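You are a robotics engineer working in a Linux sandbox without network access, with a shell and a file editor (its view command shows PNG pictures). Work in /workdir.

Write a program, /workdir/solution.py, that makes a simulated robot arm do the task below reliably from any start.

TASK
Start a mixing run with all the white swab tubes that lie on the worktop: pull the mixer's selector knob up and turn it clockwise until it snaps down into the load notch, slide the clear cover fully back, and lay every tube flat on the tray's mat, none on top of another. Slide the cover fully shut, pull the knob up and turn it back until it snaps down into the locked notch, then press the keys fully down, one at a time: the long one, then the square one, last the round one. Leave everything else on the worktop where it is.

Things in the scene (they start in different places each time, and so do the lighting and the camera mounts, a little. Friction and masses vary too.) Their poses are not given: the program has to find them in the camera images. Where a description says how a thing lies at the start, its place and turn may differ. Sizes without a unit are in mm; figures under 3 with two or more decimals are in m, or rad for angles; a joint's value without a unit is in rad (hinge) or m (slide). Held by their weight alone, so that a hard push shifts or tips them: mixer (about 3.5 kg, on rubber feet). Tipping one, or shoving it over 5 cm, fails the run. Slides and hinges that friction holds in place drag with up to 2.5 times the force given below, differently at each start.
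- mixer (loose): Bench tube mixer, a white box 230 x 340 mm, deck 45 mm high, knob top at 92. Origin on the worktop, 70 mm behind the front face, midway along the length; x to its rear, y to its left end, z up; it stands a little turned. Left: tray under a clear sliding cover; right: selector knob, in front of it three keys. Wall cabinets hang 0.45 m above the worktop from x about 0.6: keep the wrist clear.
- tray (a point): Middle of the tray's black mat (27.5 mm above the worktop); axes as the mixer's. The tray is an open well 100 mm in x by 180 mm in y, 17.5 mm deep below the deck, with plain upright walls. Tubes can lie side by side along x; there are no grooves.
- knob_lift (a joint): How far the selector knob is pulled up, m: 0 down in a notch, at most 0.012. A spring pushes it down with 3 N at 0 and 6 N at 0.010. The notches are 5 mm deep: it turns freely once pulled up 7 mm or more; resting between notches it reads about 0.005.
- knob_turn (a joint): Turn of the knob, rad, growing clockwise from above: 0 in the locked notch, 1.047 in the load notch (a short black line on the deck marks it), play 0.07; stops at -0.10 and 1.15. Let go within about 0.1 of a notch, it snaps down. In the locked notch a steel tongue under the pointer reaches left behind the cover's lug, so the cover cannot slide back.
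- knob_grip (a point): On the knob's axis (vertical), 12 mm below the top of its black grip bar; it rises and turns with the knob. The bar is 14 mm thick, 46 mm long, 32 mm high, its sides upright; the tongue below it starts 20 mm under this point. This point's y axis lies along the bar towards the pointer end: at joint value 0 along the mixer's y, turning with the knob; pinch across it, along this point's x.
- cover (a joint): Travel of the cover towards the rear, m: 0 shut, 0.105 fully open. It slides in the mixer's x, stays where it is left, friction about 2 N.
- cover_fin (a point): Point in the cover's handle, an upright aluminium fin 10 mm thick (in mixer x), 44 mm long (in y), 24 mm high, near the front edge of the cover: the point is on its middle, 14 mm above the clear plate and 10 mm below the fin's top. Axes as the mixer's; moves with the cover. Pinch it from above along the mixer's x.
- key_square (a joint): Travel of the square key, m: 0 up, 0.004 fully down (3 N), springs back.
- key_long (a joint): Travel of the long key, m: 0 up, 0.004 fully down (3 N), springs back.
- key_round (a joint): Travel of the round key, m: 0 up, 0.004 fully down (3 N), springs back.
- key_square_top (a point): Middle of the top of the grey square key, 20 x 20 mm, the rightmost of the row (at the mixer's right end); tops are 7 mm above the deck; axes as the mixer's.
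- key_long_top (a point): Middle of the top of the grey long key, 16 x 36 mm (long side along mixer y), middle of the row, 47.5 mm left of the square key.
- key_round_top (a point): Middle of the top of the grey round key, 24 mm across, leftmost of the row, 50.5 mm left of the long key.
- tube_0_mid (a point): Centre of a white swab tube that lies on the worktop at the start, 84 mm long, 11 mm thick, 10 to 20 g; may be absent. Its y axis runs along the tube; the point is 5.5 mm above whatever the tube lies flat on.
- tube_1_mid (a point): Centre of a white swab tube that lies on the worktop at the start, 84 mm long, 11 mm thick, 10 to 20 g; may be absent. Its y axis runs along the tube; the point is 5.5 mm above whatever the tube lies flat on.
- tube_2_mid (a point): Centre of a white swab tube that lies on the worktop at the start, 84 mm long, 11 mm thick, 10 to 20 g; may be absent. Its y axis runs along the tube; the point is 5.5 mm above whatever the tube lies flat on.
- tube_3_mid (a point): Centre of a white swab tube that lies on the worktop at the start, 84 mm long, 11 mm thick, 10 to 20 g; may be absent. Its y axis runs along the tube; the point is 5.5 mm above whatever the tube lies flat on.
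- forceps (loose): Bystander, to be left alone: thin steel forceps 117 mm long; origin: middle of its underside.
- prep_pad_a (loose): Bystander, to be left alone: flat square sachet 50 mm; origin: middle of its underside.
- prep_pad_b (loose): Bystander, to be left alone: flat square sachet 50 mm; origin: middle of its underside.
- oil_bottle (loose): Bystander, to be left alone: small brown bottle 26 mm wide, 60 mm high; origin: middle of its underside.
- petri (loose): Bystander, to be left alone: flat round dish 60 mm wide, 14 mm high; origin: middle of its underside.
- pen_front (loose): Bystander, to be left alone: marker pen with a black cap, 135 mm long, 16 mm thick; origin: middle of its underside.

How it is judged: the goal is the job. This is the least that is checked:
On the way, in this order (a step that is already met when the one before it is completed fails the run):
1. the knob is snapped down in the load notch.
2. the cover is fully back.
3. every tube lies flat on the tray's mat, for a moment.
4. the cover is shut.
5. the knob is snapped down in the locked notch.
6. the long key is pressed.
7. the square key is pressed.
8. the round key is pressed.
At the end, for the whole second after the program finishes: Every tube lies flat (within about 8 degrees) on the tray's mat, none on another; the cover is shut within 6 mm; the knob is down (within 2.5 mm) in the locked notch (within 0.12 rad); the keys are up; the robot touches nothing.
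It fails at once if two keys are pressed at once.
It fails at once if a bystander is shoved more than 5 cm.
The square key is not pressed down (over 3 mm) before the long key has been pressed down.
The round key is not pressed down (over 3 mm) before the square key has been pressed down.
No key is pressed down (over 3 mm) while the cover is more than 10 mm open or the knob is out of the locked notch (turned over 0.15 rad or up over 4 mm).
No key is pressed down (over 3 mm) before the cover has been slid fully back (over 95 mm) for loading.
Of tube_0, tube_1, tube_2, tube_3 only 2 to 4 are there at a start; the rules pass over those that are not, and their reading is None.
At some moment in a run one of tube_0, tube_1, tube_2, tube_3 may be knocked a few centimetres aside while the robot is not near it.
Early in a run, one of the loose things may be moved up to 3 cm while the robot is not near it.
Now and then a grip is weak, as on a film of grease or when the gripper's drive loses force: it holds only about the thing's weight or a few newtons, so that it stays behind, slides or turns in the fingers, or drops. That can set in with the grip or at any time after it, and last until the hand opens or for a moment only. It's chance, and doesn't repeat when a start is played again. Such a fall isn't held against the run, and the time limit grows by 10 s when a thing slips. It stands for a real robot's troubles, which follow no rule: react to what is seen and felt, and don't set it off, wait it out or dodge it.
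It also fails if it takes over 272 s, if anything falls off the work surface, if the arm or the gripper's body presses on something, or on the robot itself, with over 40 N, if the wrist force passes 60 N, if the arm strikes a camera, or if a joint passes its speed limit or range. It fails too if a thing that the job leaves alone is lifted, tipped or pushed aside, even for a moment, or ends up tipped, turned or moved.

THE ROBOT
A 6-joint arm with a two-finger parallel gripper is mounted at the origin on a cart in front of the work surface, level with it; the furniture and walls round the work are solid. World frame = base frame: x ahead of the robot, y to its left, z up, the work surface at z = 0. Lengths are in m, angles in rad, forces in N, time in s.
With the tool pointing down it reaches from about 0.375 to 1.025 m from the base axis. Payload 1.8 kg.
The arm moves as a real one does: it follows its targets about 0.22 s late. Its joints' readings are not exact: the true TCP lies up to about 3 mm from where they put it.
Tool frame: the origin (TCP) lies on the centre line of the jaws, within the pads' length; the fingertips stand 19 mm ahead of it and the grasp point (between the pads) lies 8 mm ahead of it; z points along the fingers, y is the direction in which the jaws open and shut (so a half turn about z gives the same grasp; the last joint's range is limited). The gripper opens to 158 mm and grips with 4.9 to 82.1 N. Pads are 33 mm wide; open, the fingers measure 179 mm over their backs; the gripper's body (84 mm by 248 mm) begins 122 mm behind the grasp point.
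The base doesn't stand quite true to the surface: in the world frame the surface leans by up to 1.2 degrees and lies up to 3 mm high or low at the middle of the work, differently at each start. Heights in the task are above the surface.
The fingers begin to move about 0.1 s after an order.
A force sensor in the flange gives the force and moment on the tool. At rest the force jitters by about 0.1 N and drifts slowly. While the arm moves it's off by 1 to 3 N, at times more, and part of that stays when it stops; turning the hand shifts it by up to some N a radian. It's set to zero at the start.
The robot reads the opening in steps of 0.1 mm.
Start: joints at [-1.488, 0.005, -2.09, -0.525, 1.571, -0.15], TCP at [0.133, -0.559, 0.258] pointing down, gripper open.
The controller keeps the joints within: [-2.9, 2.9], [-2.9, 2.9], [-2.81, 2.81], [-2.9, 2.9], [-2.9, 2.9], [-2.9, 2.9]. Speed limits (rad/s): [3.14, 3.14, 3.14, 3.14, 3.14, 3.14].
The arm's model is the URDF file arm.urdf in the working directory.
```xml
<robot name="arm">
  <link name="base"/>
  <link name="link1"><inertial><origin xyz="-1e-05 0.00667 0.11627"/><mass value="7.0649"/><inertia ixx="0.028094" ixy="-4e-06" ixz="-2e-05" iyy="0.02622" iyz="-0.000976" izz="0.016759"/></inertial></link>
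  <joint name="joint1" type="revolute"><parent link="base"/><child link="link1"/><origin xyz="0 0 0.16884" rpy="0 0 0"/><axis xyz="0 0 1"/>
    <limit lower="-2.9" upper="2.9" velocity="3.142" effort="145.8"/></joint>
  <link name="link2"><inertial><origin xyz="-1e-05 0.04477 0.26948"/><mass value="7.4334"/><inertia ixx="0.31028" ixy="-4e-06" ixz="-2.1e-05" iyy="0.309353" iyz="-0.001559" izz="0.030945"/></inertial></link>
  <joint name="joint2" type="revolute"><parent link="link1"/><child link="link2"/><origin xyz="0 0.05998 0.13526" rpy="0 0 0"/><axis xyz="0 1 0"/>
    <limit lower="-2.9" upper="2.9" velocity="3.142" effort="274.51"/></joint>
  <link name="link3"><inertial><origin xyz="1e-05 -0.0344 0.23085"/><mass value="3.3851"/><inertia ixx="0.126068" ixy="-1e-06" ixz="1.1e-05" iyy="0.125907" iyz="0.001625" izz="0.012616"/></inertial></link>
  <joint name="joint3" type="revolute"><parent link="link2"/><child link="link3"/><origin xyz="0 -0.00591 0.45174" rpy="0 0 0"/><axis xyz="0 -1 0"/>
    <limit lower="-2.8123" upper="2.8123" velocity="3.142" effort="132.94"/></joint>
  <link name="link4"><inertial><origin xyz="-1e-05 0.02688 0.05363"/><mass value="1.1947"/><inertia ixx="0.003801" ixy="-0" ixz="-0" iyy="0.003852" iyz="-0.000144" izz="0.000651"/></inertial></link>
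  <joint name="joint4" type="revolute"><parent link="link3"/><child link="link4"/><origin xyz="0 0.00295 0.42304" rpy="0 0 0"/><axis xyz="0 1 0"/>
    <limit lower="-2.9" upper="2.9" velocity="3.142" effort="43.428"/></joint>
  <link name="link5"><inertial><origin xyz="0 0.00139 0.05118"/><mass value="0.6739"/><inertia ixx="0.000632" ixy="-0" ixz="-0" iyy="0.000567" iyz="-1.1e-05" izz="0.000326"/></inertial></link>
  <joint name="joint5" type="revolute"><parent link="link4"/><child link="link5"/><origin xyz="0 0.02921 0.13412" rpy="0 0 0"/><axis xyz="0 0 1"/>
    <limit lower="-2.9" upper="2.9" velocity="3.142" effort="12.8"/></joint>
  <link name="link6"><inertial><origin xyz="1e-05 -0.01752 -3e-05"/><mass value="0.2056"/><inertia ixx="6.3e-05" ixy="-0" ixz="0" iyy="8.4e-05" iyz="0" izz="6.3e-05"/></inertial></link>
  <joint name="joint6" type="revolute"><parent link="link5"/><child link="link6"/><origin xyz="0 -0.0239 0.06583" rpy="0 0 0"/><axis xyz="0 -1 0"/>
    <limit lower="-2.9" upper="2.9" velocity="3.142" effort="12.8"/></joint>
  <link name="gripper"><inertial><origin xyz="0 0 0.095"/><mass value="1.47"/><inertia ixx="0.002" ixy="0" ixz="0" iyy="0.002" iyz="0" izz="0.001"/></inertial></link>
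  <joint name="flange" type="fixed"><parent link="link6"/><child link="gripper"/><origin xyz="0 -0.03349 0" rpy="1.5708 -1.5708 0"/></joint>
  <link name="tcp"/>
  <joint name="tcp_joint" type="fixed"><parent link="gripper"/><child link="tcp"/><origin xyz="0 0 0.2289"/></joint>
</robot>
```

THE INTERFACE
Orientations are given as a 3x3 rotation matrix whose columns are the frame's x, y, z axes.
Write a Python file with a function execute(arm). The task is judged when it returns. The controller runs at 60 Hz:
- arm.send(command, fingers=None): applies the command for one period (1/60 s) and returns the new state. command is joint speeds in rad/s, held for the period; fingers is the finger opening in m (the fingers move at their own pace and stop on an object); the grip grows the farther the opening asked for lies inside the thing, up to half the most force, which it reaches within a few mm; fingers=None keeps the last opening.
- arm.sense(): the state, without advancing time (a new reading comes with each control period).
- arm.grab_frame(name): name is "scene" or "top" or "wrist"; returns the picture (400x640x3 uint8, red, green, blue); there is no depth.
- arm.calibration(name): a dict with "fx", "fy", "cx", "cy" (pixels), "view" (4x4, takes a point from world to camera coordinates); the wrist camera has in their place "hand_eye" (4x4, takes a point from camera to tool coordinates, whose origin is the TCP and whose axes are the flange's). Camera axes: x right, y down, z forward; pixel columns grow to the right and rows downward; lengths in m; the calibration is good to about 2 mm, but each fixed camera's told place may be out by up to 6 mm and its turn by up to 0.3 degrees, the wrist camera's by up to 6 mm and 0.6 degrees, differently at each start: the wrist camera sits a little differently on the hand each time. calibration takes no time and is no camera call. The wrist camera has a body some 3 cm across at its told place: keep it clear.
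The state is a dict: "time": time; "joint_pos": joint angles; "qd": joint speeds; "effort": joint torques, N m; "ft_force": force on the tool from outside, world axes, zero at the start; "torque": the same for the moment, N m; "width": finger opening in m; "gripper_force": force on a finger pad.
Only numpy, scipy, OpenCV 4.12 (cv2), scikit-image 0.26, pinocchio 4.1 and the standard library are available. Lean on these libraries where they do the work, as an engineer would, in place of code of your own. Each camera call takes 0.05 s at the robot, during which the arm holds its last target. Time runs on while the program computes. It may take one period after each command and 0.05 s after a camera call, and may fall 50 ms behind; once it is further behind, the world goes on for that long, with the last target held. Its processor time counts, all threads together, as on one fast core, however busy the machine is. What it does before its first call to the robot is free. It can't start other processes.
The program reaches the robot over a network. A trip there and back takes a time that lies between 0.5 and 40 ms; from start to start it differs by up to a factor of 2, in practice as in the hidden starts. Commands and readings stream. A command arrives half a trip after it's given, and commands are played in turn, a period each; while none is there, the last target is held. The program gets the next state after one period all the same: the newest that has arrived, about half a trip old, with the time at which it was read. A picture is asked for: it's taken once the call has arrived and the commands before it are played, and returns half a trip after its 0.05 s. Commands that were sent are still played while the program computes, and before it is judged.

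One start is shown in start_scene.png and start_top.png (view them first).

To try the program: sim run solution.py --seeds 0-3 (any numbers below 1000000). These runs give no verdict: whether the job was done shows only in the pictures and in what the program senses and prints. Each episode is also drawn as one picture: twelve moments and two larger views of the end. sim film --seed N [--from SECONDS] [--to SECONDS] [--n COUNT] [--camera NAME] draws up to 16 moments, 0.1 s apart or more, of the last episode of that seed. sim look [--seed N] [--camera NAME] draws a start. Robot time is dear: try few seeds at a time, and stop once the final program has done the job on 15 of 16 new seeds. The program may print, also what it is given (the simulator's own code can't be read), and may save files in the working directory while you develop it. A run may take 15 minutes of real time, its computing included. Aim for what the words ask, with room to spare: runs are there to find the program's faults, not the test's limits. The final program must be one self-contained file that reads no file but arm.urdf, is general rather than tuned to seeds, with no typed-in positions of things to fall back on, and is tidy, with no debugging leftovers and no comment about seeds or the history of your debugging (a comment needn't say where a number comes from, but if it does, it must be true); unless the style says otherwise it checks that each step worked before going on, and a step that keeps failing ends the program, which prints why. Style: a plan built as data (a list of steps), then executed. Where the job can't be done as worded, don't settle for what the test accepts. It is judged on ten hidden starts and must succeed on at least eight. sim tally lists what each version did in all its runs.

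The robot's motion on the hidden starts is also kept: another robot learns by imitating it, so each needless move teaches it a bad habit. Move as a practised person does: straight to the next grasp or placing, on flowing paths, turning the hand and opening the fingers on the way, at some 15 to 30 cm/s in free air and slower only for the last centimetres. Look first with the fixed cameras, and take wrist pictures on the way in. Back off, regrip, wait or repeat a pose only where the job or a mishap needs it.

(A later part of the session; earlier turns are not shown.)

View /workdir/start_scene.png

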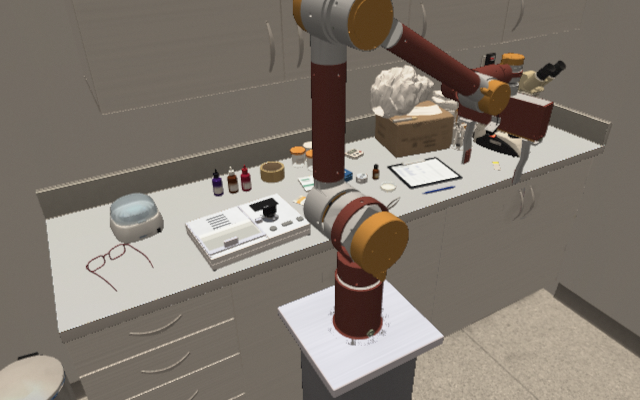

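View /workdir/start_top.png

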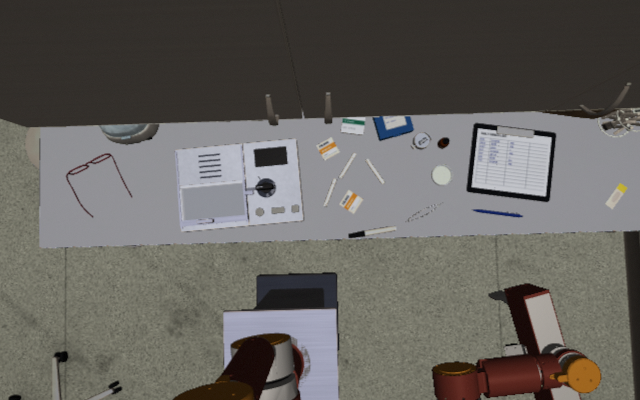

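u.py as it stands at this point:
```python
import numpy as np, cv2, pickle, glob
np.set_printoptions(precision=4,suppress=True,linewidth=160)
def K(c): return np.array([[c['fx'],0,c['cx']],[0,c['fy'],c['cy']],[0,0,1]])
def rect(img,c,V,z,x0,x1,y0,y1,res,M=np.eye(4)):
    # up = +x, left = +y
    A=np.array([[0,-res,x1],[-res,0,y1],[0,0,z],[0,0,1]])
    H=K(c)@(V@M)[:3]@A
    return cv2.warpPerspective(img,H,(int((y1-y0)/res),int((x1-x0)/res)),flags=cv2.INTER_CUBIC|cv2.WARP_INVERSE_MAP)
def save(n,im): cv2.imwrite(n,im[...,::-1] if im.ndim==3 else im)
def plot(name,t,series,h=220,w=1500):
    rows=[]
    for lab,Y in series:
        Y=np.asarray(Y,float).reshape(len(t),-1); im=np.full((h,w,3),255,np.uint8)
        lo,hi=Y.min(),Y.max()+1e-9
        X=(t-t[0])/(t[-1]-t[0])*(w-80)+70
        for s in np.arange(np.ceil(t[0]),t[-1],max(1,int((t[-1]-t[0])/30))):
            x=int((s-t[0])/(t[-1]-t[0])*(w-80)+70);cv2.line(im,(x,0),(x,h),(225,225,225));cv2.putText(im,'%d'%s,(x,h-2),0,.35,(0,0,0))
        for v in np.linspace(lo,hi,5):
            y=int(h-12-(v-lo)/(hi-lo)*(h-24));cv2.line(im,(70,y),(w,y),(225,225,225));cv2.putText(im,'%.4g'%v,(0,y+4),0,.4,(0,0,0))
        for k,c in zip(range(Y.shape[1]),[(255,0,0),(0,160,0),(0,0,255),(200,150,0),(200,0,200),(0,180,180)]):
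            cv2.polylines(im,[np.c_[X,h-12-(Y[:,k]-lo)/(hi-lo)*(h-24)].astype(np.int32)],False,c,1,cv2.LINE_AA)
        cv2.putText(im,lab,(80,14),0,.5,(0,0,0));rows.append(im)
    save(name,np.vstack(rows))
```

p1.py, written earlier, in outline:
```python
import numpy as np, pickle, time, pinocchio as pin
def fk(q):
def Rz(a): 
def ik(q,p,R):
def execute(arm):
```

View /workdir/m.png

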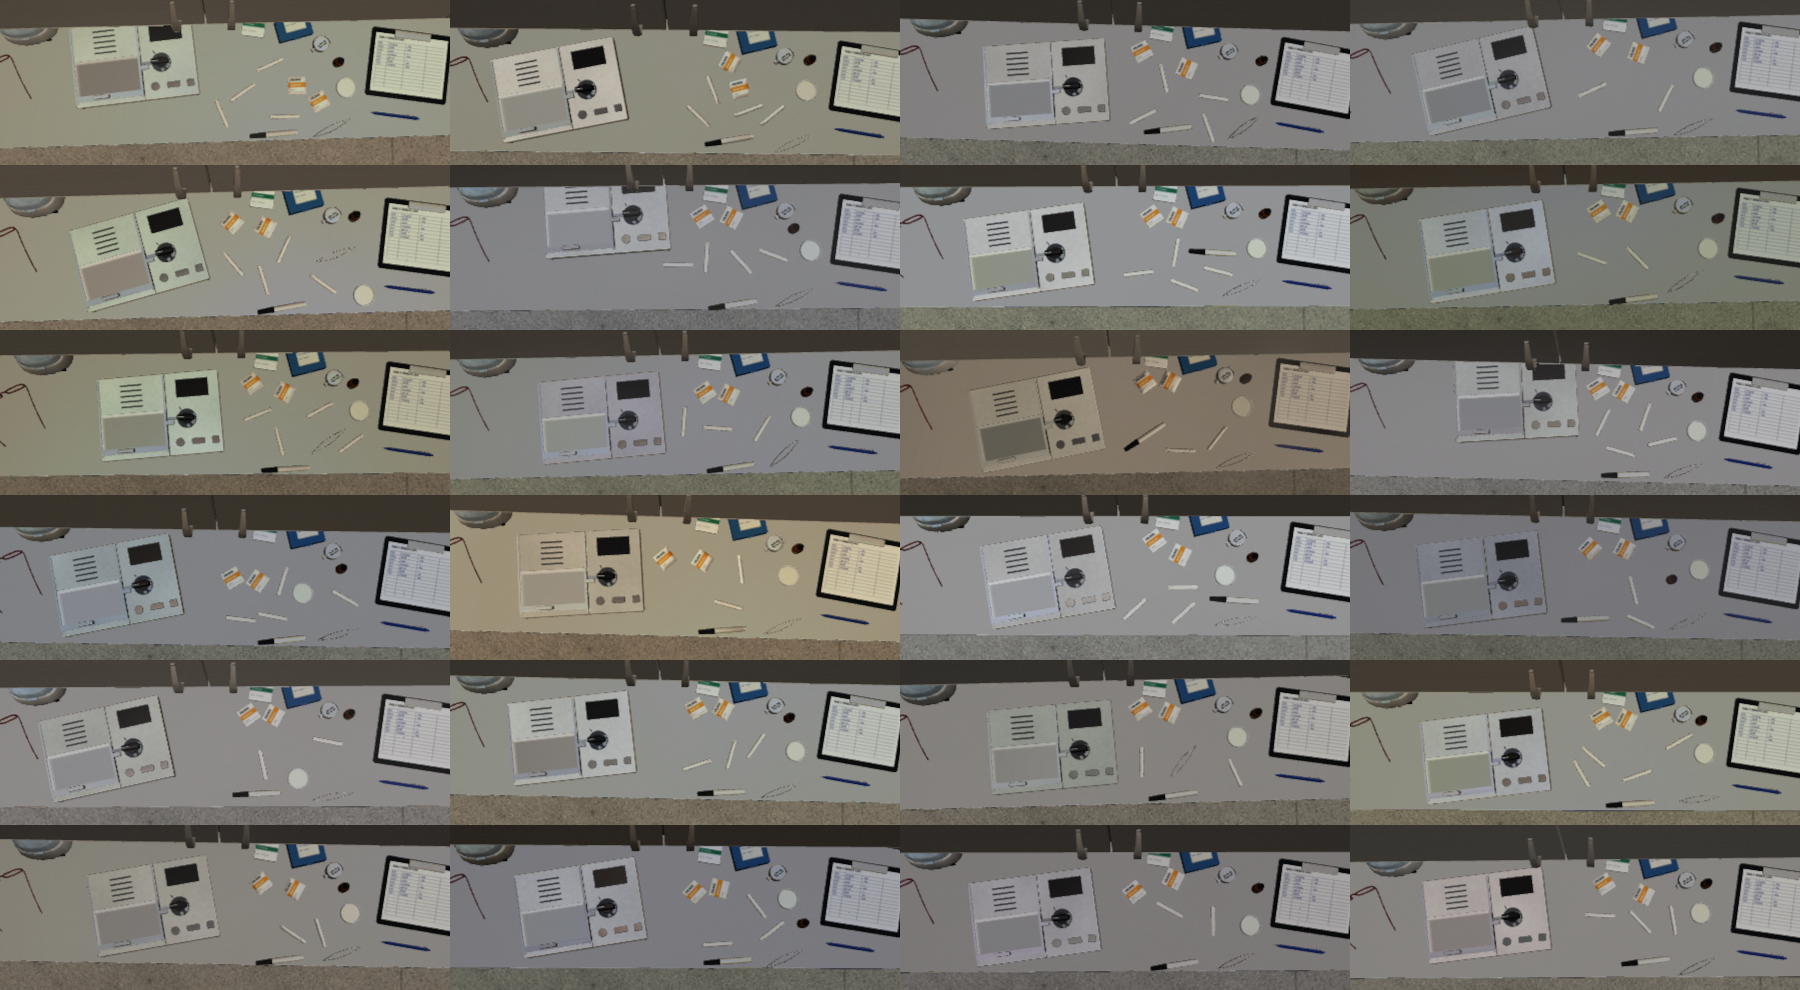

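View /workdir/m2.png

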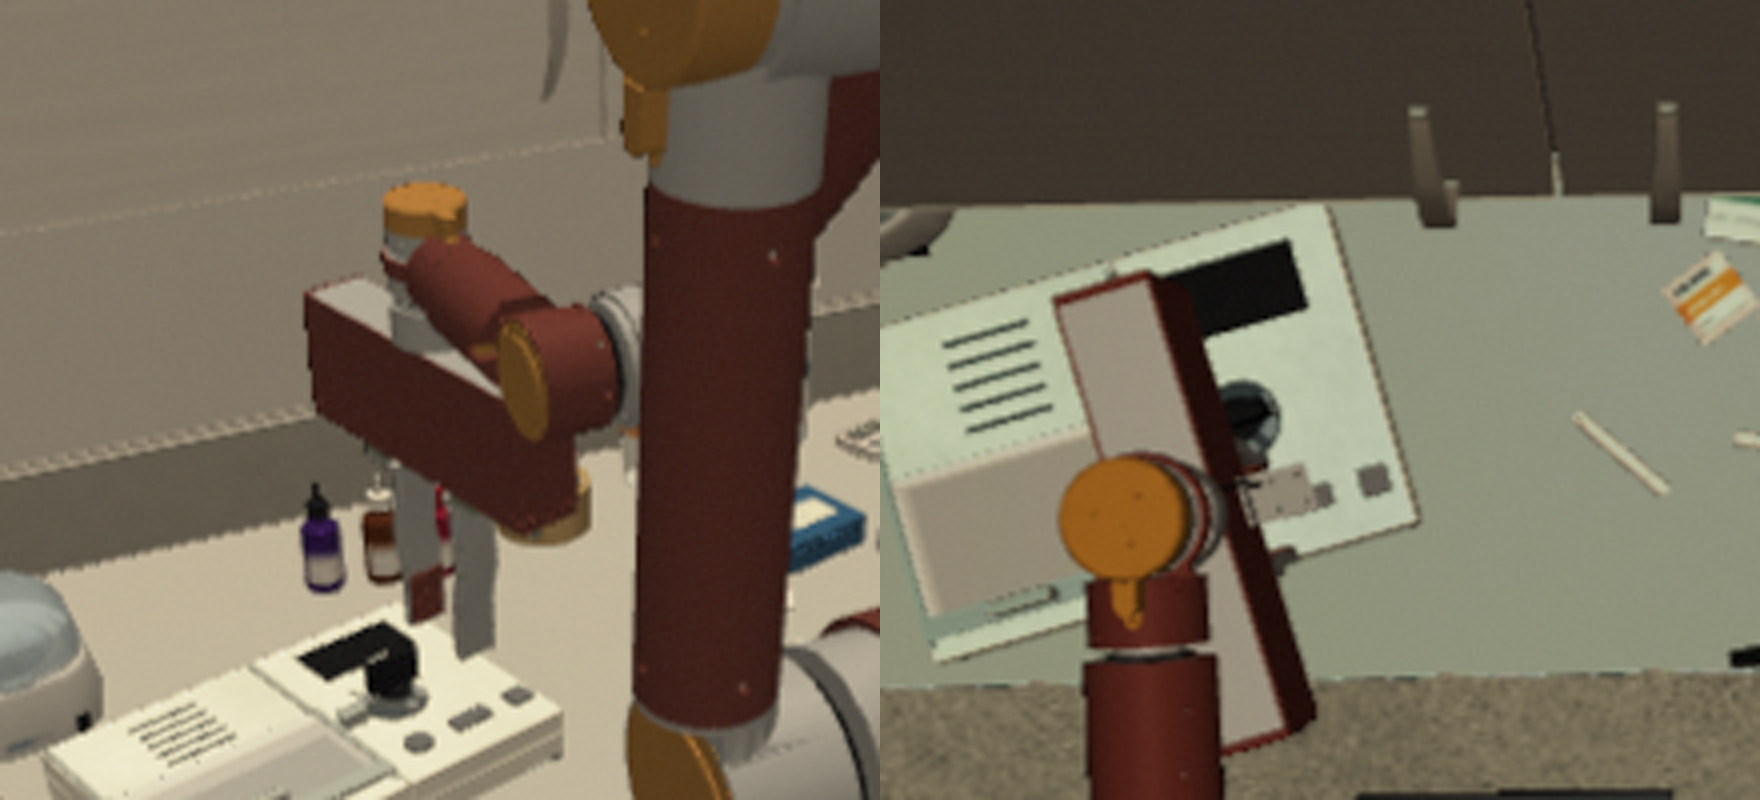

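```bash
cd /workdir; python - <<'E'
from u import *
from p1 import fk
d=pickle.load(open(sorted(glob.glob('d/p1*'))[-1],'rb'))
P1=K(d['scene'][0])@d['scene'][0]['view'][:3];P2=K(d['top'][0])@d['top'][0]['view'][:3]
def tri(a,b):
    X=cv2.triangulatePoints(P1,P2,np.array(a,float),np.array(b,float));return (X[:3]/X[3]).ravel()
print('cap',tri((256,89.6),(190.4,199.1)),fk(d['pics'][1][0]['joint_pos'])[:3,3])
print('body corner',tri((150+306/4,40+292/4),(130+(1055-880)/4,70+298/4)))
print('handle bottom',tri((150+412/3,195/3),(130+(1440-880)/4,70+222/4)),tri((150+495/3,183/3),(130+(1665-880)/4,70+220/4)))
c=d['top'][0];V=np.linalg.inv(c['view'])
def bp(u,v,z):
    r=V[:3,:3]@np.array([(u-c['cx'])/c['fx'],(v-c['cy'])/c['fy'],1]);return V[:3,3]+r*(z-V[2,3])/r[2]
print(bp(130+(1500-880)/4,70+197/4,.45))
for s in (4,10,15,21): pass
# knob relative to cabinet edge in far-back starts
ims=[cv2.resize(cv2.imread(f'looks/top_{i}.png')[100:265,130:400],None,fx=3,fy=3,interpolation=cv2.INTER_CUBIC) for i in (10,15,21,20)]
ims[3]=cv2.resize(np.clip(cv2.imread('looks/top_20.png')[100:265,230:500]*1.8,0,255).astype(np.uint8),None,fx=3,fy=3,interpolation=cv2.INTER_CUBIC)
cv2.imwrite('m.png',np.vstack([np.hstack(ims[:2]),np.hstack(ims[2:])]))
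E
```

View /workdir/m.png

```text
cap [0.4476 0.1039 0.4836] [0.4574 0.1004 0.1558]
body corner [0.5593 0.1599 0.3864]
handle bottom [ 0.5775 -0.0436  0.4931] [ 0.579  -0.141   0.4914]
[ 0.5963 -0.067   0.45  ]
```

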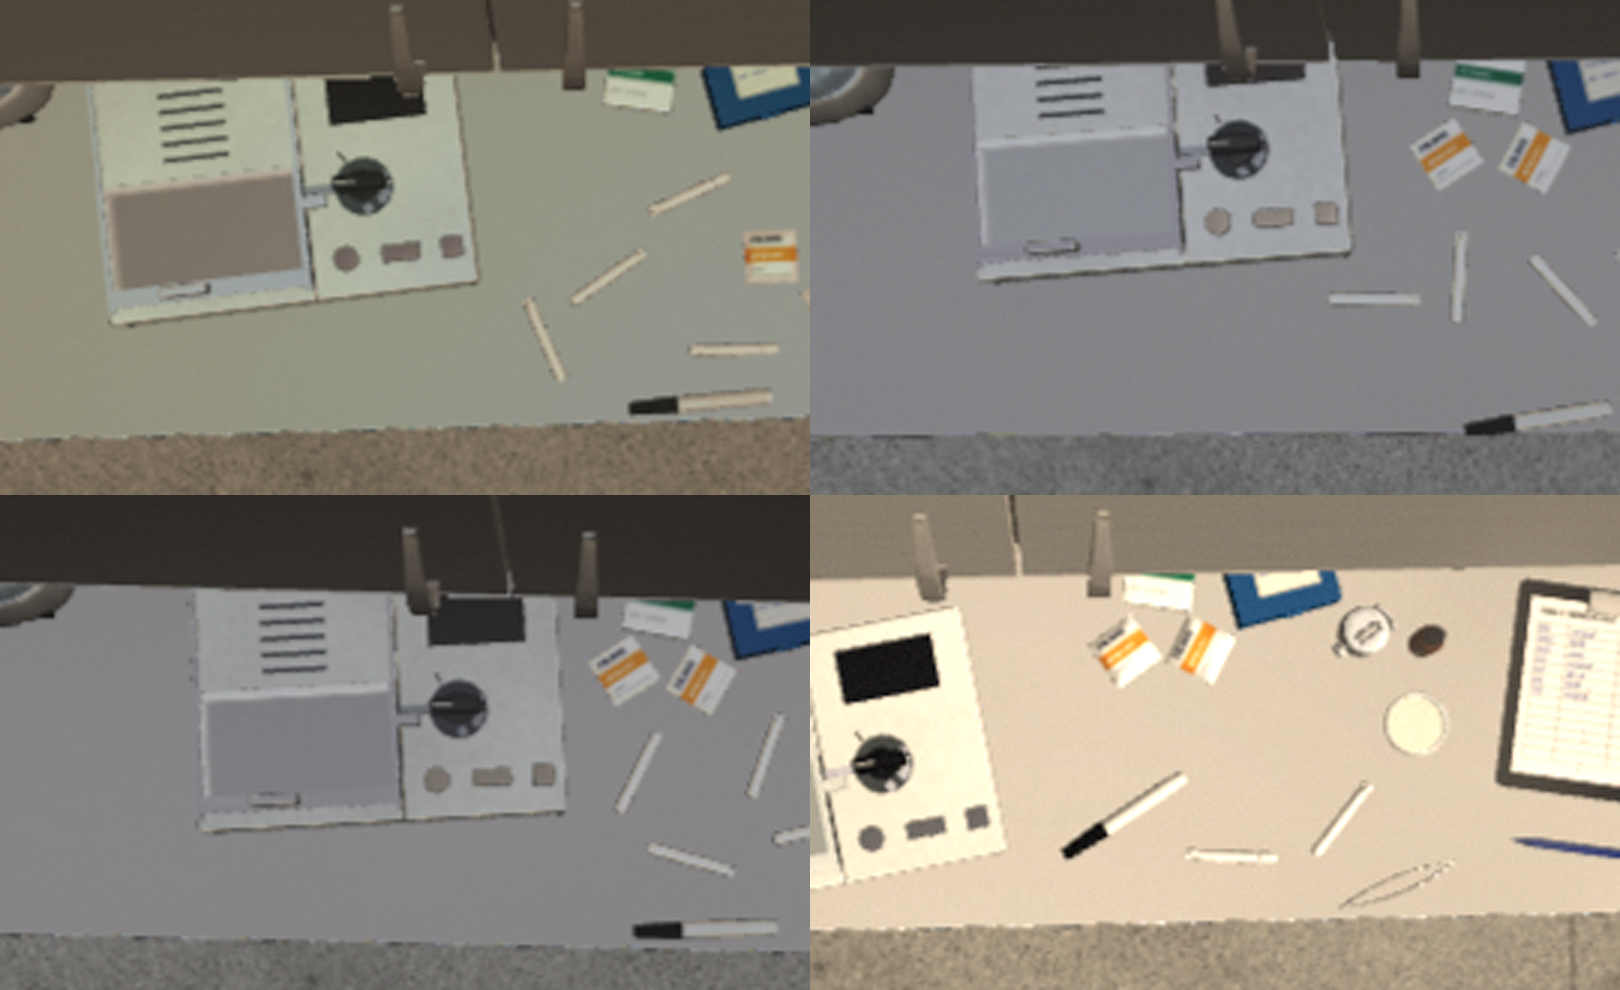

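```bash
cd /workdir; cat > ba.py <<'E'
from u import *
from p1 import fk,pin
from scipy.optimize import least_squares
from scipy.sparse import lil_matrix
def ex(v):
    T=np.eye(4);T[:3,:3]=pin.exp3(np.array(v[3:6],float));T[:3,3]=v[:3];return T
def Mx(x,y,a): return ex([x,y,0,0,0,a])
def proj(Kk,V,P,k1=0):
    X=P@V[:3,:3].T+V[:3,3];x=X[:,:2]/X[:,2:]
    x=x*(1+k1*(x**2).sum(1))[:,None]
    return x*Kk[0,0]+Kk[:2,2]
def poly(c,ns,trim=.12):
    P=[];T=[]
    for a,b,n in zip(c,np.roll(c,-1,0),ns):
        u=np.linspace(trim,1-trim,n)[:,None];P.append(a+(b-a)*u);T.append(np.tile((b-a)/np.linalg.norm(b-a),(n,1)))
    return np.vstack(P),np.vstack(T)
def box(x,y,z,dx,dy,nx,ny,trim=.12):
    return poly(np.array([[x-dx/2,y-dy/2,z],[x+dx/2,y-dy/2,z],[x+dx/2,y+dy/2,z],[x-dx/2,y+dy/2,z]]),[nx,ny,nx,ny],trim)
def circ(x,y,z,r,n):
    a=np.arange(n)*2*np.pi/n;return np.c_[x+r*np.cos(a),y+r*np.sin(a),0*a+z],np.c_[-np.sin(a),np.cos(a),0*a]
G0=dict(dx=116,dy=-96,dw=50,dl=90,dz=45.3,vx=105.6,vy=76,vp=15,vw=4,vl=60,vz=45.3,kx=30,ky=-76,kr=27,kz=47,bx=-36,by=-102.5,grow=0,
  ht=16.5,hb=16.5,z0=-20,z1=19,pt=3,pg=0,f=0,cx=0,cy=0,k1=0,px=0)
SIG=dict(dz=.05,vz=.3,dx=.01,dy=.01,f=5,cx=5,cy=5,k1=5,z1=.3,px=.01,dl=1,vp=.01)
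def mixer(g,cam):
    parts=[box(g['dx'],g['dy'],g['dz'],g['dw'],g['dl'],10,16)]
    parts+=[box(g['vx']+k*g['vp'],g['vy'],g['vz'],g['vw'],g['vl'],2,5,.3) for k in range(-2,3)]
    parts+=[circ(g['kx'],g['ky'],g['kz'],g['kr'],32)]
    e=g['grow']
    keys=[circ(g['bx'],g['by']+50.5,52,12+e,16),box(g['bx'],g['by'],52,16+2*e,36+2*e,3,6,.25),box(g['bx'],g['by']-47.5,52,20+2*e,20+2*e,3,3,.25)]
    for P,T in keys:
        N=np.c_[T[:,1],-T[:,0]];P[((cam[:2]*1000-P[:,:2])*N).sum(1)>0,2]=45
    P=np.vstack([p for p,t in parts+keys])/1000;return P,np.vstack([t for p,t in parts+keys])
def pads(g,w):
    out=[]
    for s in (-1,1):
        if s==1 and w<0.09: continue
        yi=s*(w*500+g['pg']);yo=s*(w*500+g['pt']);p=g['px']
        c=np.array([[p-g['ht'],yo,g['z0']],[p+g['ht'],yo,g['z0']],[p+g['hb'],yo,g['z1']],[p+g['hb'],yi,g['z1']],[p-g['hb'],yi,g['z1']],[p-g['ht'],yi,g['z0']]])
        P,T=poly(c,[14,14,0,14,14,0]);out.append((P/1000,T*s))
    return np.vstack([p for p,t in out]),np.vstack([t for p,t in out])
def find(img,Kk,V,P,T,r,sg):
    a=proj(Kk,V,P);t=proj(Kk,V,P+1e-4*T)-a;t/=np.linalg.norm(t,axis=1)[:,None];n=sg*np.c_[-t[:,1],t[:,0]]
    s=np.arange(-r-1,r+1.01,.5);pr=0
    for o in (-1,0,1):
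        q=(a[:,None]+o*t[:,None]+s[None,:,None]*n[:,None]).astype(np.float32);pr=pr+cv2.remap(img,q[...,0],q[...,1],cv2.INTER_CUBIC,borderMode=cv2.BORDER_REPLICATE)/3
    gd=pr[:,2:]-pr[:,:-2];i=gd[:,1:-1].argmax(1)+1;j=np.arange(len(a));l,c,rr=gd[j,i-1],gd[j,i],gd[j,i+1]
    d=s[i+1]+.25*(l-rr)/np.minimum(l-2*c+rr,-1e-6)
    ok=(c>l)&(c>rr)&(a[:,0]>3)&(a[:,0]<636)&(a[:,1]>3)&(a[:,1]<322)
    return a+d[:,None]*n,n,np.where(ok,c,0)
def fmask(Kk,V,w):
    m=np.zeros((400,640),np.uint8)
    for s in (-1,1):
        pts=[[x,s*(w*500+y),z] for x in (-19,19) for y,z in ((-2,20),(12,20),(-2,-114),(28,-55),(30,-114))]
        cv2.fillConvexPoly(m,cv2.convexHull(proj(Kk,V,np.array(pts)/1000).astype(np.int32)),1)
    return m
if __name__=='__main__':
    runs=[pickle.load(open(f,'rb')) for f in sorted(glob.glob('d/p1*'))+sorted(glob.glob('d/p2*'))]
    c=runs[0]['wrist'][0];K0=K(c);HE=c['hand_eye'];names=list(G0)
    # coarse mixer poses from the wrist picture by template search
    M0=[];views=[]
    for ri,d in enumerate(runs):
        s,im=d['pics'][1 if ri==0 else 0];V=np.linalg.inv(fk(s['joint_pos'])@HE)
        P,T=mixer(G0,np.array([0,0,1.]));gray=cv2.GaussianBlur(im.mean(2).astype(np.float32),(0,0),2.5)
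        best=(-1,)
        N=np.c_[T[:,1],-T[:,0],0*T[:,0]]
        tm=np.zeros((125,175),np.float32)
        for Q,v in ((P+.002*N,1),(P-.002*N,-1)): np.add.at(tm,(((.165-Q[:,0])/.002).round().astype(int),((.175-Q[:,1])/.002).round().astype(int)),v)
        for a in np.arange(-.1,.4,.01):
            M=Mx(.47,.22,a);r=rect(im.mean(2).astype(np.float32),c,V,.045,-.2,.3,-.3,.3,.002,M)
            sc=cv2.matchTemplate(r,tm,cv2.TM_CCORR);_,mx,_,(u,v)=cv2.minMaxLoc(sc)
            if mx>best[0]: best=(mx,M@Mx(.3-v*.002-.165,.3-u*.002-.175,0))
        M0.append(best[1]);print(best[1][:2,3])
        views.append((ri,None,d['wrist'][1],0.1578,False))
        for k,(s,im) in enumerate(d['pics']):
            views.append((ri,fk(s['joint_pos']),im,s['width'],(1<=k<=7) if ri==0 else k!=2))
    ng=len(names);nr=len(runs);x=np.zeros(ng+12*nr+6*len(views))
    def unpack(x):
        g={n:G0[n]+v for n,v in zip(names,x)};Kk=K0.copy();Kk[0,0]+=g['f'];Kk[:2,2]+=g['cx'],g['cy'];return g,Kk
    def geo(x,g,vi):
        ri,T,im,w,um=views[vi];h=x[ng+12*ri:ng+12*ri+12]/1000;Vt=np.linalg.inv(HE@ex(h[:6]))
        if not um: return Vt,None
        return Vt,Vt@np.linalg.inv(T@ex(x[ng+12*nr+6*vi:][:6]/1000))@M0[ri]@ex(h[6:])
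    for it,r in enumerate((9,7,4,3,2,2)):
        g,Kk=unpack(x);obs=[]
        for vi,(ri,T,im,w,um) in enumerate(views):
            Vt,Vm=geo(x,g,vi);f=im.astype(np.float32)
            o=find(cv2.GaussianBlur(f[...,0]-f[...,1],(0,0),.7),Kk,Vt,*pads(g,w),r,-1);o=(o[0],o[1],o[2]>2.5)
            o2=None
            if um:
                cam=np.linalg.inv(Vm)[:3,3];P,Tg=mixer(g,cam);o2=find(f.mean(2),Kk,Vm,P,Tg,r,1);m=fmask(Kk,Vt,w);a=np.clip(proj(Kk,Vm,P),0,[639,399]).astype(int)
                o2=(o2[0],o2[1],(o2[2]>6)&(m[a[:,1],a[:,0]]==0),cam)
            obs.append((o,o2))
        def res(x,split=False):
            g,Kk=unpack(x);R=[];R2=[]
            for vi,(o,o2) in enumerate(obs):
                Vt,Vm=geo(x,g,vi)
                R.append((((proj(Kk,Vt,pads(g,views[vi][3])[0],g['k1']/100)-o[0])*o[1]).sum(1))[o[2]])
                if o2: R2.append((((proj(Kk,Vm,mixer(g,o2[3])[0],g['k1']/100)-o2[0])*o2[1]).sum(1))[o2[2]])
            if split: return R,R2
            pr=[x[:ng]/np.array([SIG.get(n,10) for n in names])*(1 if it>1 else 10),(x[ng:ng+12*nr].reshape(-1,12)/[3,3,3,6,6,6,30,30,10,20,20,50]).ravel(),(x[ng+12*nr:].reshape(-1,6)/[.4,.4,.4,1,1,1]).ravel()]
            rb=lambda r:np.sign(r)*np.sqrt(np.log1p((r/(.4 if it>1 else 1.5))**2))
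            return np.concatenate([rb(np.concatenate(R+R2))]+pr)
        s=least_squares(res,x,max_nfev=8);x=s.x
        R,R2=res(x,True);print(it,np.median(abs(np.concatenate(R))),np.median(abs(np.concatenate(R2))),[len(q) for q in R2])
    g,Kk=unpack(x);sd=np.sqrt(np.diag(np.linalg.inv(s.jac.T@s.jac)))
    print({n:(round(float(g[n]),2),round(float(e),2)) for n,e in zip(names,sd)});print(x[ng:ng+12*nr].reshape(-1,12).round(1));print(x[ng+12*nr:].reshape(-1,6).round(1)[:11])
    ims=[]
    for vi in (0,2,5,12):
        Vt,Vm=geo(x,g,vi);im=cv2.resize(np.clip(views[vi][2]*1.3,0,255).astype(np.uint8),None,fx=2,fy=2,interpolation=cv2.INTER_CUBIC)
        pts=[proj(Kk,Vt,pads(g,views[vi][3])[0],g['k1']/100)]+([proj(Kk,Vm,mixer(g,obs[vi][1][3])[0],g['k1']/100)] if Vm is not None else [])
        for p in np.vstack(pts): cv2.circle(im,tuple((p*2+.5).round().astype(int)),1,(0,255,255),-1)
        im[cv2.resize(cv2.Canny(fmask(Kk,Vt,views[vi][3])*255,50,100),None,fx=2,fy=2)>100]=255
        ims.append(im[:700,200:1150])
    save('m.png',np.vstack([np.hstack(ims[:2]),np.hstack(ims[2:])]))
E
time OMP_NUM_THREADS=1 python ba.py
```

View /workdir/m.png

```text
[0.471  0.1902]
[0.5436 0.0999]
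[0.4665 0.1165]
[0.4596 0.1541]
0 0.23313996067805273 0.16320146658179108 [183, 139, 149, 195, 141, 70, 180, 95, 75, 10, 30, 50, 150, 114, 145, 69, 76, 174, 125, 102, 58, 56]
1 0.1894833312822931 0.12831784126490542 [188, 146, 160, 196, 166, 70, 172, 107, 92, 19, 47, 70, 156, 112, 145, 70, 80, 174, 119, 154, 99, 110]
2 0.13724738622831856 0.10443168865774045 [187, 146, 155, 195, 164, 70, 171, 108, 91, 25, 47, 70, 152, 111, 143, 70, 80, 175, 122, 161, 120, 117]
3 0.12000874732690742 0.10084435248241505 [185, 146, 156, 194, 163, 70, 171, 107, 90, 25, 47, 70, 150, 111, 142, 70, 80, 175, 121, 160, 120, 117]
4 0.11347428548772245 0.10158329597028502 [185, 146, 157, 195, 162, 70, 171, 107, 90, 25, 47, 70, 148, 110, 143, 70, 80, 175, 120, 159, 120, 117]
5 0.11228399983355819 0.10079862801843742 [185, 146, 157, 195, 162, 70, 171, 107, 90, 25, 47, 70, 148, 110, 143, 70, 80, 175, 121, 159, 120, 117]
{'dx': (116.0, 0.01), 'dy': (-96.0, 0.01), 'dw': (49.91, 0.07), 'dl': (90.0, 0.12), 'dz': (45.3, 0.05), 'vx': (105.77, 0.11), 'vy': (74.13, 0.14), 'vp': (15.0, 0.01), 'vw': (4.07, 0.02), 'vl': (59.92, 0.06), 'vz': (45.29, 0.23), 'kx': (30.85, 0.09), 'ky': (-76.16, 0.12), 'kr': (26.96, 0.04), 'kz': (45.66, 0.24), 'bx': (-34.32, 0.13), 'by': (-103.72, 0.13), 'grow': (-0.65, 0.03), 'ht': (14.46, 0.05), 'hb': (14.63, 0.05), 'z0': (-24.13, 0.35), 'z1': (19.01, 0.3), 'pt': (2.82, 0.04), 'pg': (0.59, 0.04), 'f': (-0.23, 1.14), 'cx': (0.54, 0.23), 'cy': (0.96, 0.58), 'k1': (0.04, 0.13), 'px': (0.0, 0.01)}
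[[  1.9  -0.6   0.5   2.4   2.3   5.5   2.4   2.9  -3.4   4.4  13.7  -4.3]
 [ -1.6   4.2  -3.6   2.4  -0.6   7.2   1.9 -15.3  -2.4  -3.4   9.6   4.7]
 [ -2.6   1.8   2.9   3.7   4.1   3.6  -0.6   2.4  -4.6   2.4 -20.5  -5.6]
 [ -2.4  -2.4  -1.4   0.3  -3.4  -4.5  -4.3   5.7   0.   14.2  -5.8   7.9]]
[[ 0.   0.  -0.   0.   0.   0. ]
 [-0.  -0.  -0.   0.   0.   0. ]
 [ 0.1 -0.1  0.1  0.4  0.4 -0.3]
 [ 0.2 -0.1 -0.   0.2 -0.1 -0.3]
 [ 0.2 -0.  -0.  -0.   0.   0.3]
 [ 0.1  0.1 -0.1 -0.2  0.1  0.1]
 [ 0.4  0.1 -0.2  0.4  0.3  0.2]
 [ 0.1  0.2  0.1 -0.1  0.2  0. ]
 [-0.1 -0.1  0.1  0.1 -0.2 -0.2]
 [-0.   0.  -0.   0.   0.  -0. ]
 [-0.  -0.  -0.   0.  -0.  -0. ]]

real	5m59.839s
user	5m56.727s
sys	0m1.867s
```

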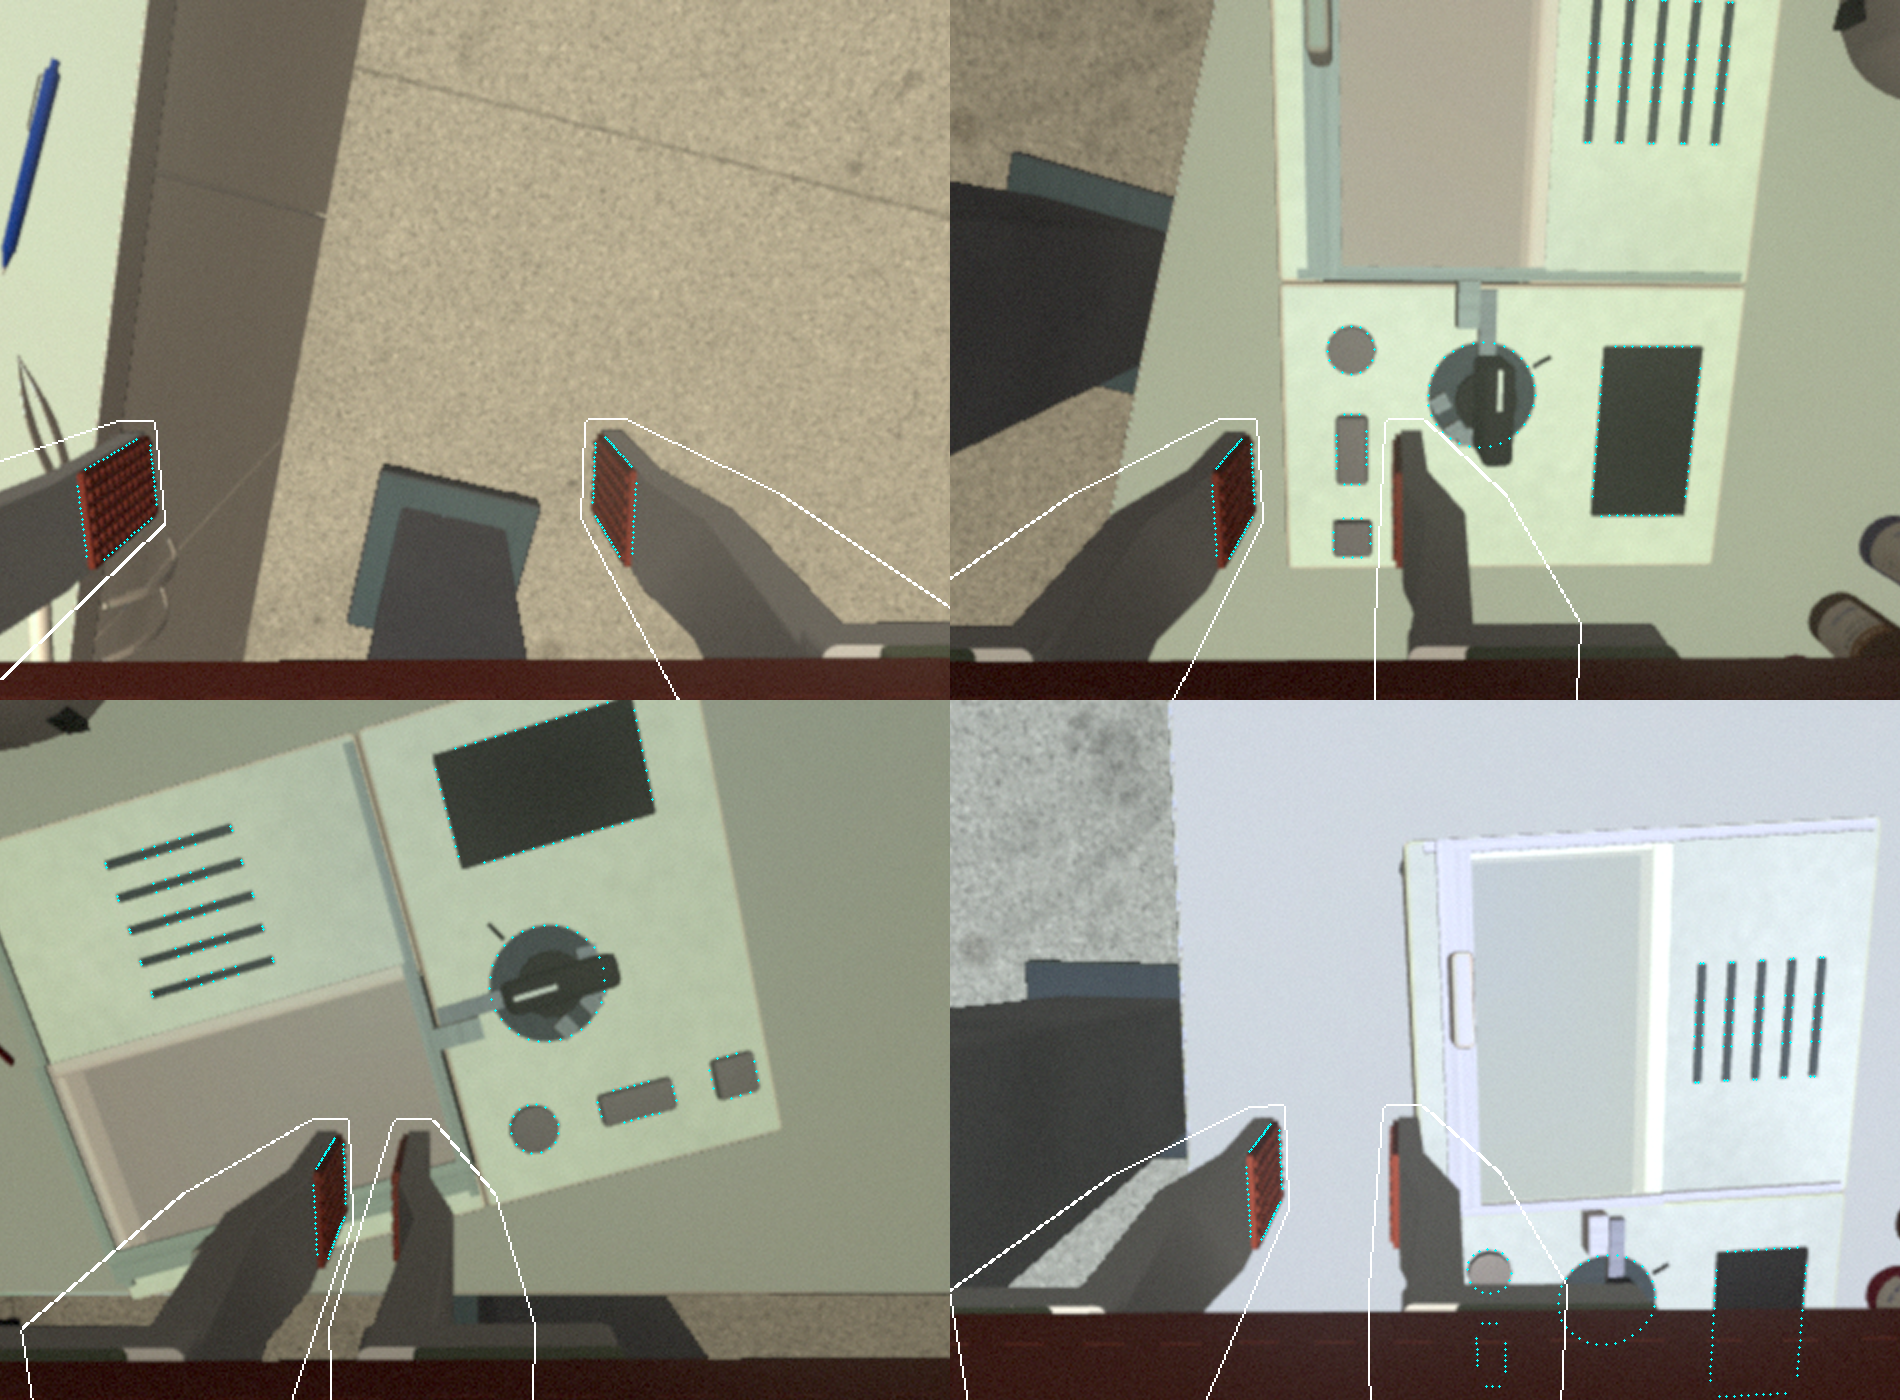

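```bash
cd /workdir; python - <<'E'
from ba import *
runs=[pickle.load(open(f,'rb')) for f in sorted(glob.glob('d/p1*'))+sorted(glob.glob('d/p2*'))]
d=runs[0];c=d['wrist'][0];HE=c['hand_eye']@ex(np.array([1.9,-.6,.5,2.4,2.3,5.5])/1000);c=dict(c,cx=c['cx']+.54,cy=c['cy']+.96)
g=dict(G0,dx=115,dy=-95,vx=104.8,vy=75.1,kx=29.9,ky=-75.1,kz=45.7,bx=-35.3,by=-102.7,grow=-.65)
def fit(k):
    s,im=d['pics'][k];V=np.linalg.inv(fk(s['joint_pos'])@HE);M=Mx(.474,.193,.28)
    best=None
    for a in np.arange(.24,.32,.01):
        M=Mx(.474,.192,a)
        for r in (8,5,3,2):
            P,T=mixer(g,np.linalg.inv(V@M)[:3,3]);o=find(im.mean(2).astype(np.float32),K(c),V@M,P,T,r,1);ok=o[2]>6
            z=least_squares(lambda x:np.r_[((proj(K(c),V@M@ex(x/1000),P)-o[0])*o[1]).sum(1)[ok],x/30],np.zeros(6),loss='cauchy',f_scale=.5);M=M@ex(z.x/1000)
        n=(abs(z.fun)<.4).sum()
        if best is None or n>best[0]: best=(n,M)
    print(best[0],best[1][:3,3]);return im,V,best[1]
def grid(r,x1,y1,res):
    r=np.clip(r*1.4,0,255).astype(np.uint8)
    for v in range(-200,200,10):
        a=int((x1-v/1000)/res);b=int((y1-v/1000)/res)
        cv2.line(r,(0,a),(12,a),(255,0,0));cv2.putText(r,str(v),(14,a+4),0,.35,(255,0,0));cv2.line(r,(b,0),(b,12),(255,0,0));cv2.putText(r,str(v),(b-10,22),0,.3,(255,0,0))
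    return r
o=[]
for k in (3,7):
    im,V,M=fit(k)
    o.append(np.hstack([grid(rect(im,c,V,z,-.08,.07,y1-.12,y1,.00025,M),.07,y1,.00025) for z,y1 in ((.072,.135),(.048,.185),(.048,.03),(.092,-.015))]))
save('m.png',np.vstack(o))
ims=[d['pics'][9][1][150:290,240:360],d['pics'][0][1][110:250,380:500]]
save('m2.png',np.hstack([cv2.resize(np.clip(i*1.5,0,255).astype(np.uint8),None,fx=6,fy=6,interpolation=cv2.INTER_CUBIC) for i in ims]))
E
```

View /workdir/m.png

View /workdir/m2.png

```text
168 [ 0.4736  0.1927 -0.0034]
175 [ 0.4739  0.1929 -0.0034]
```

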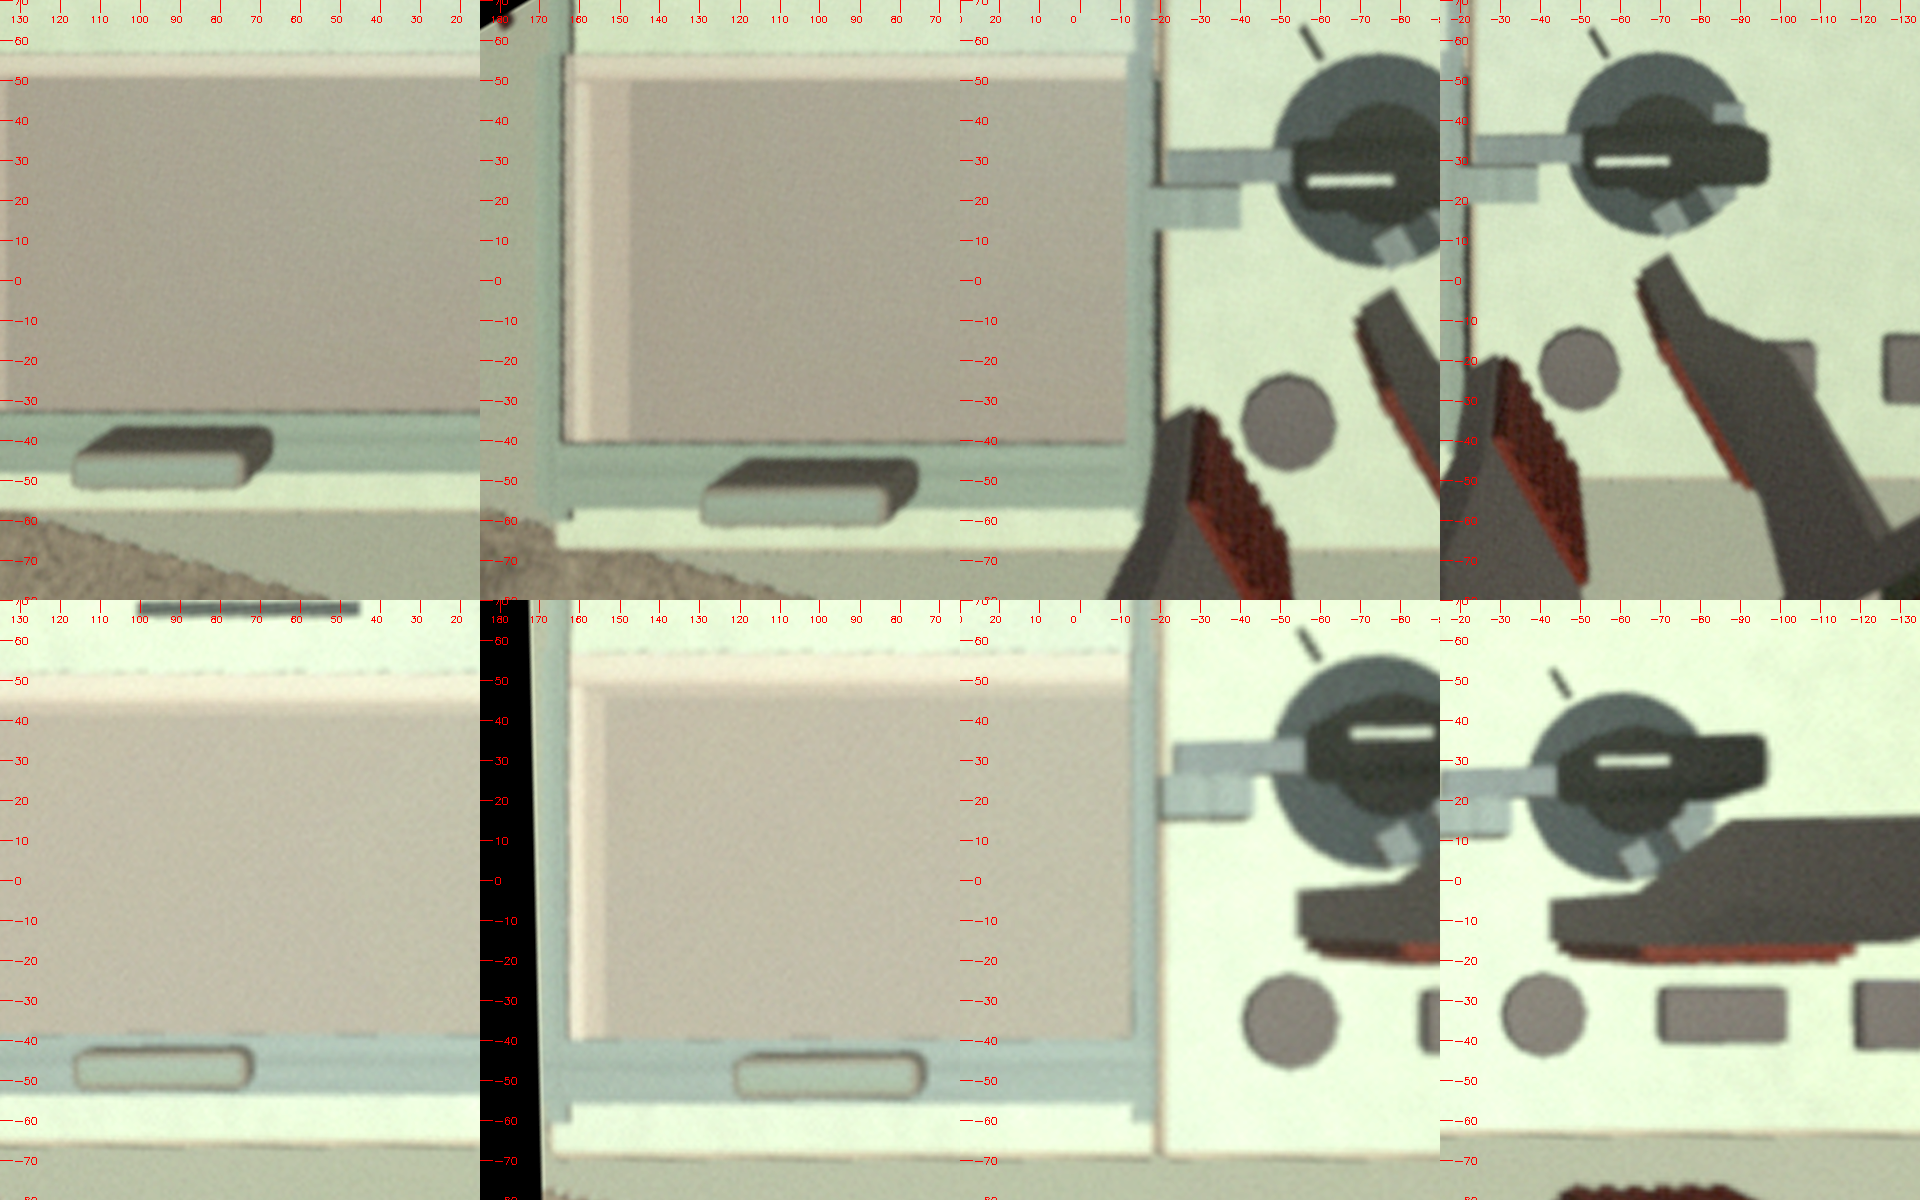

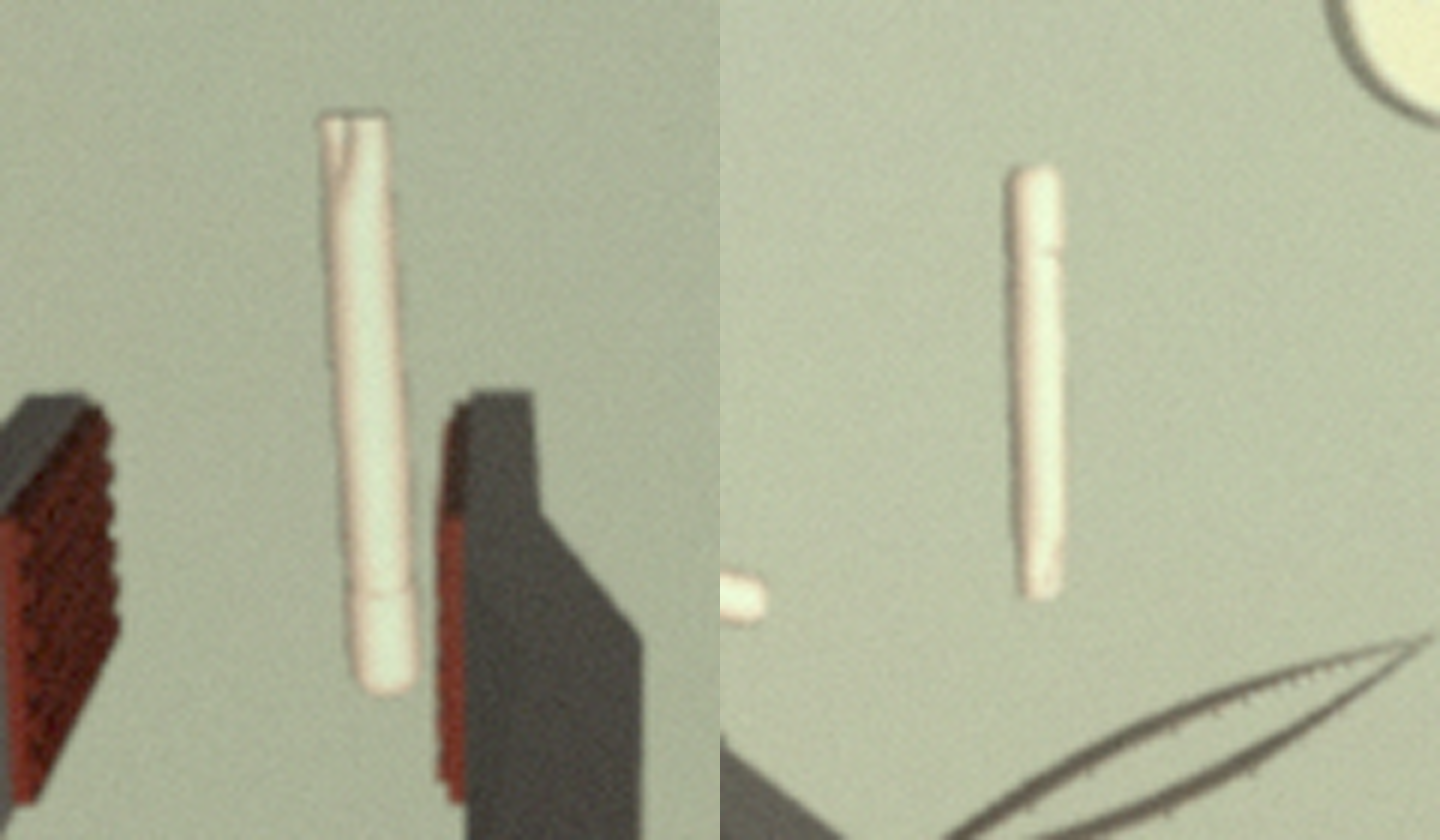

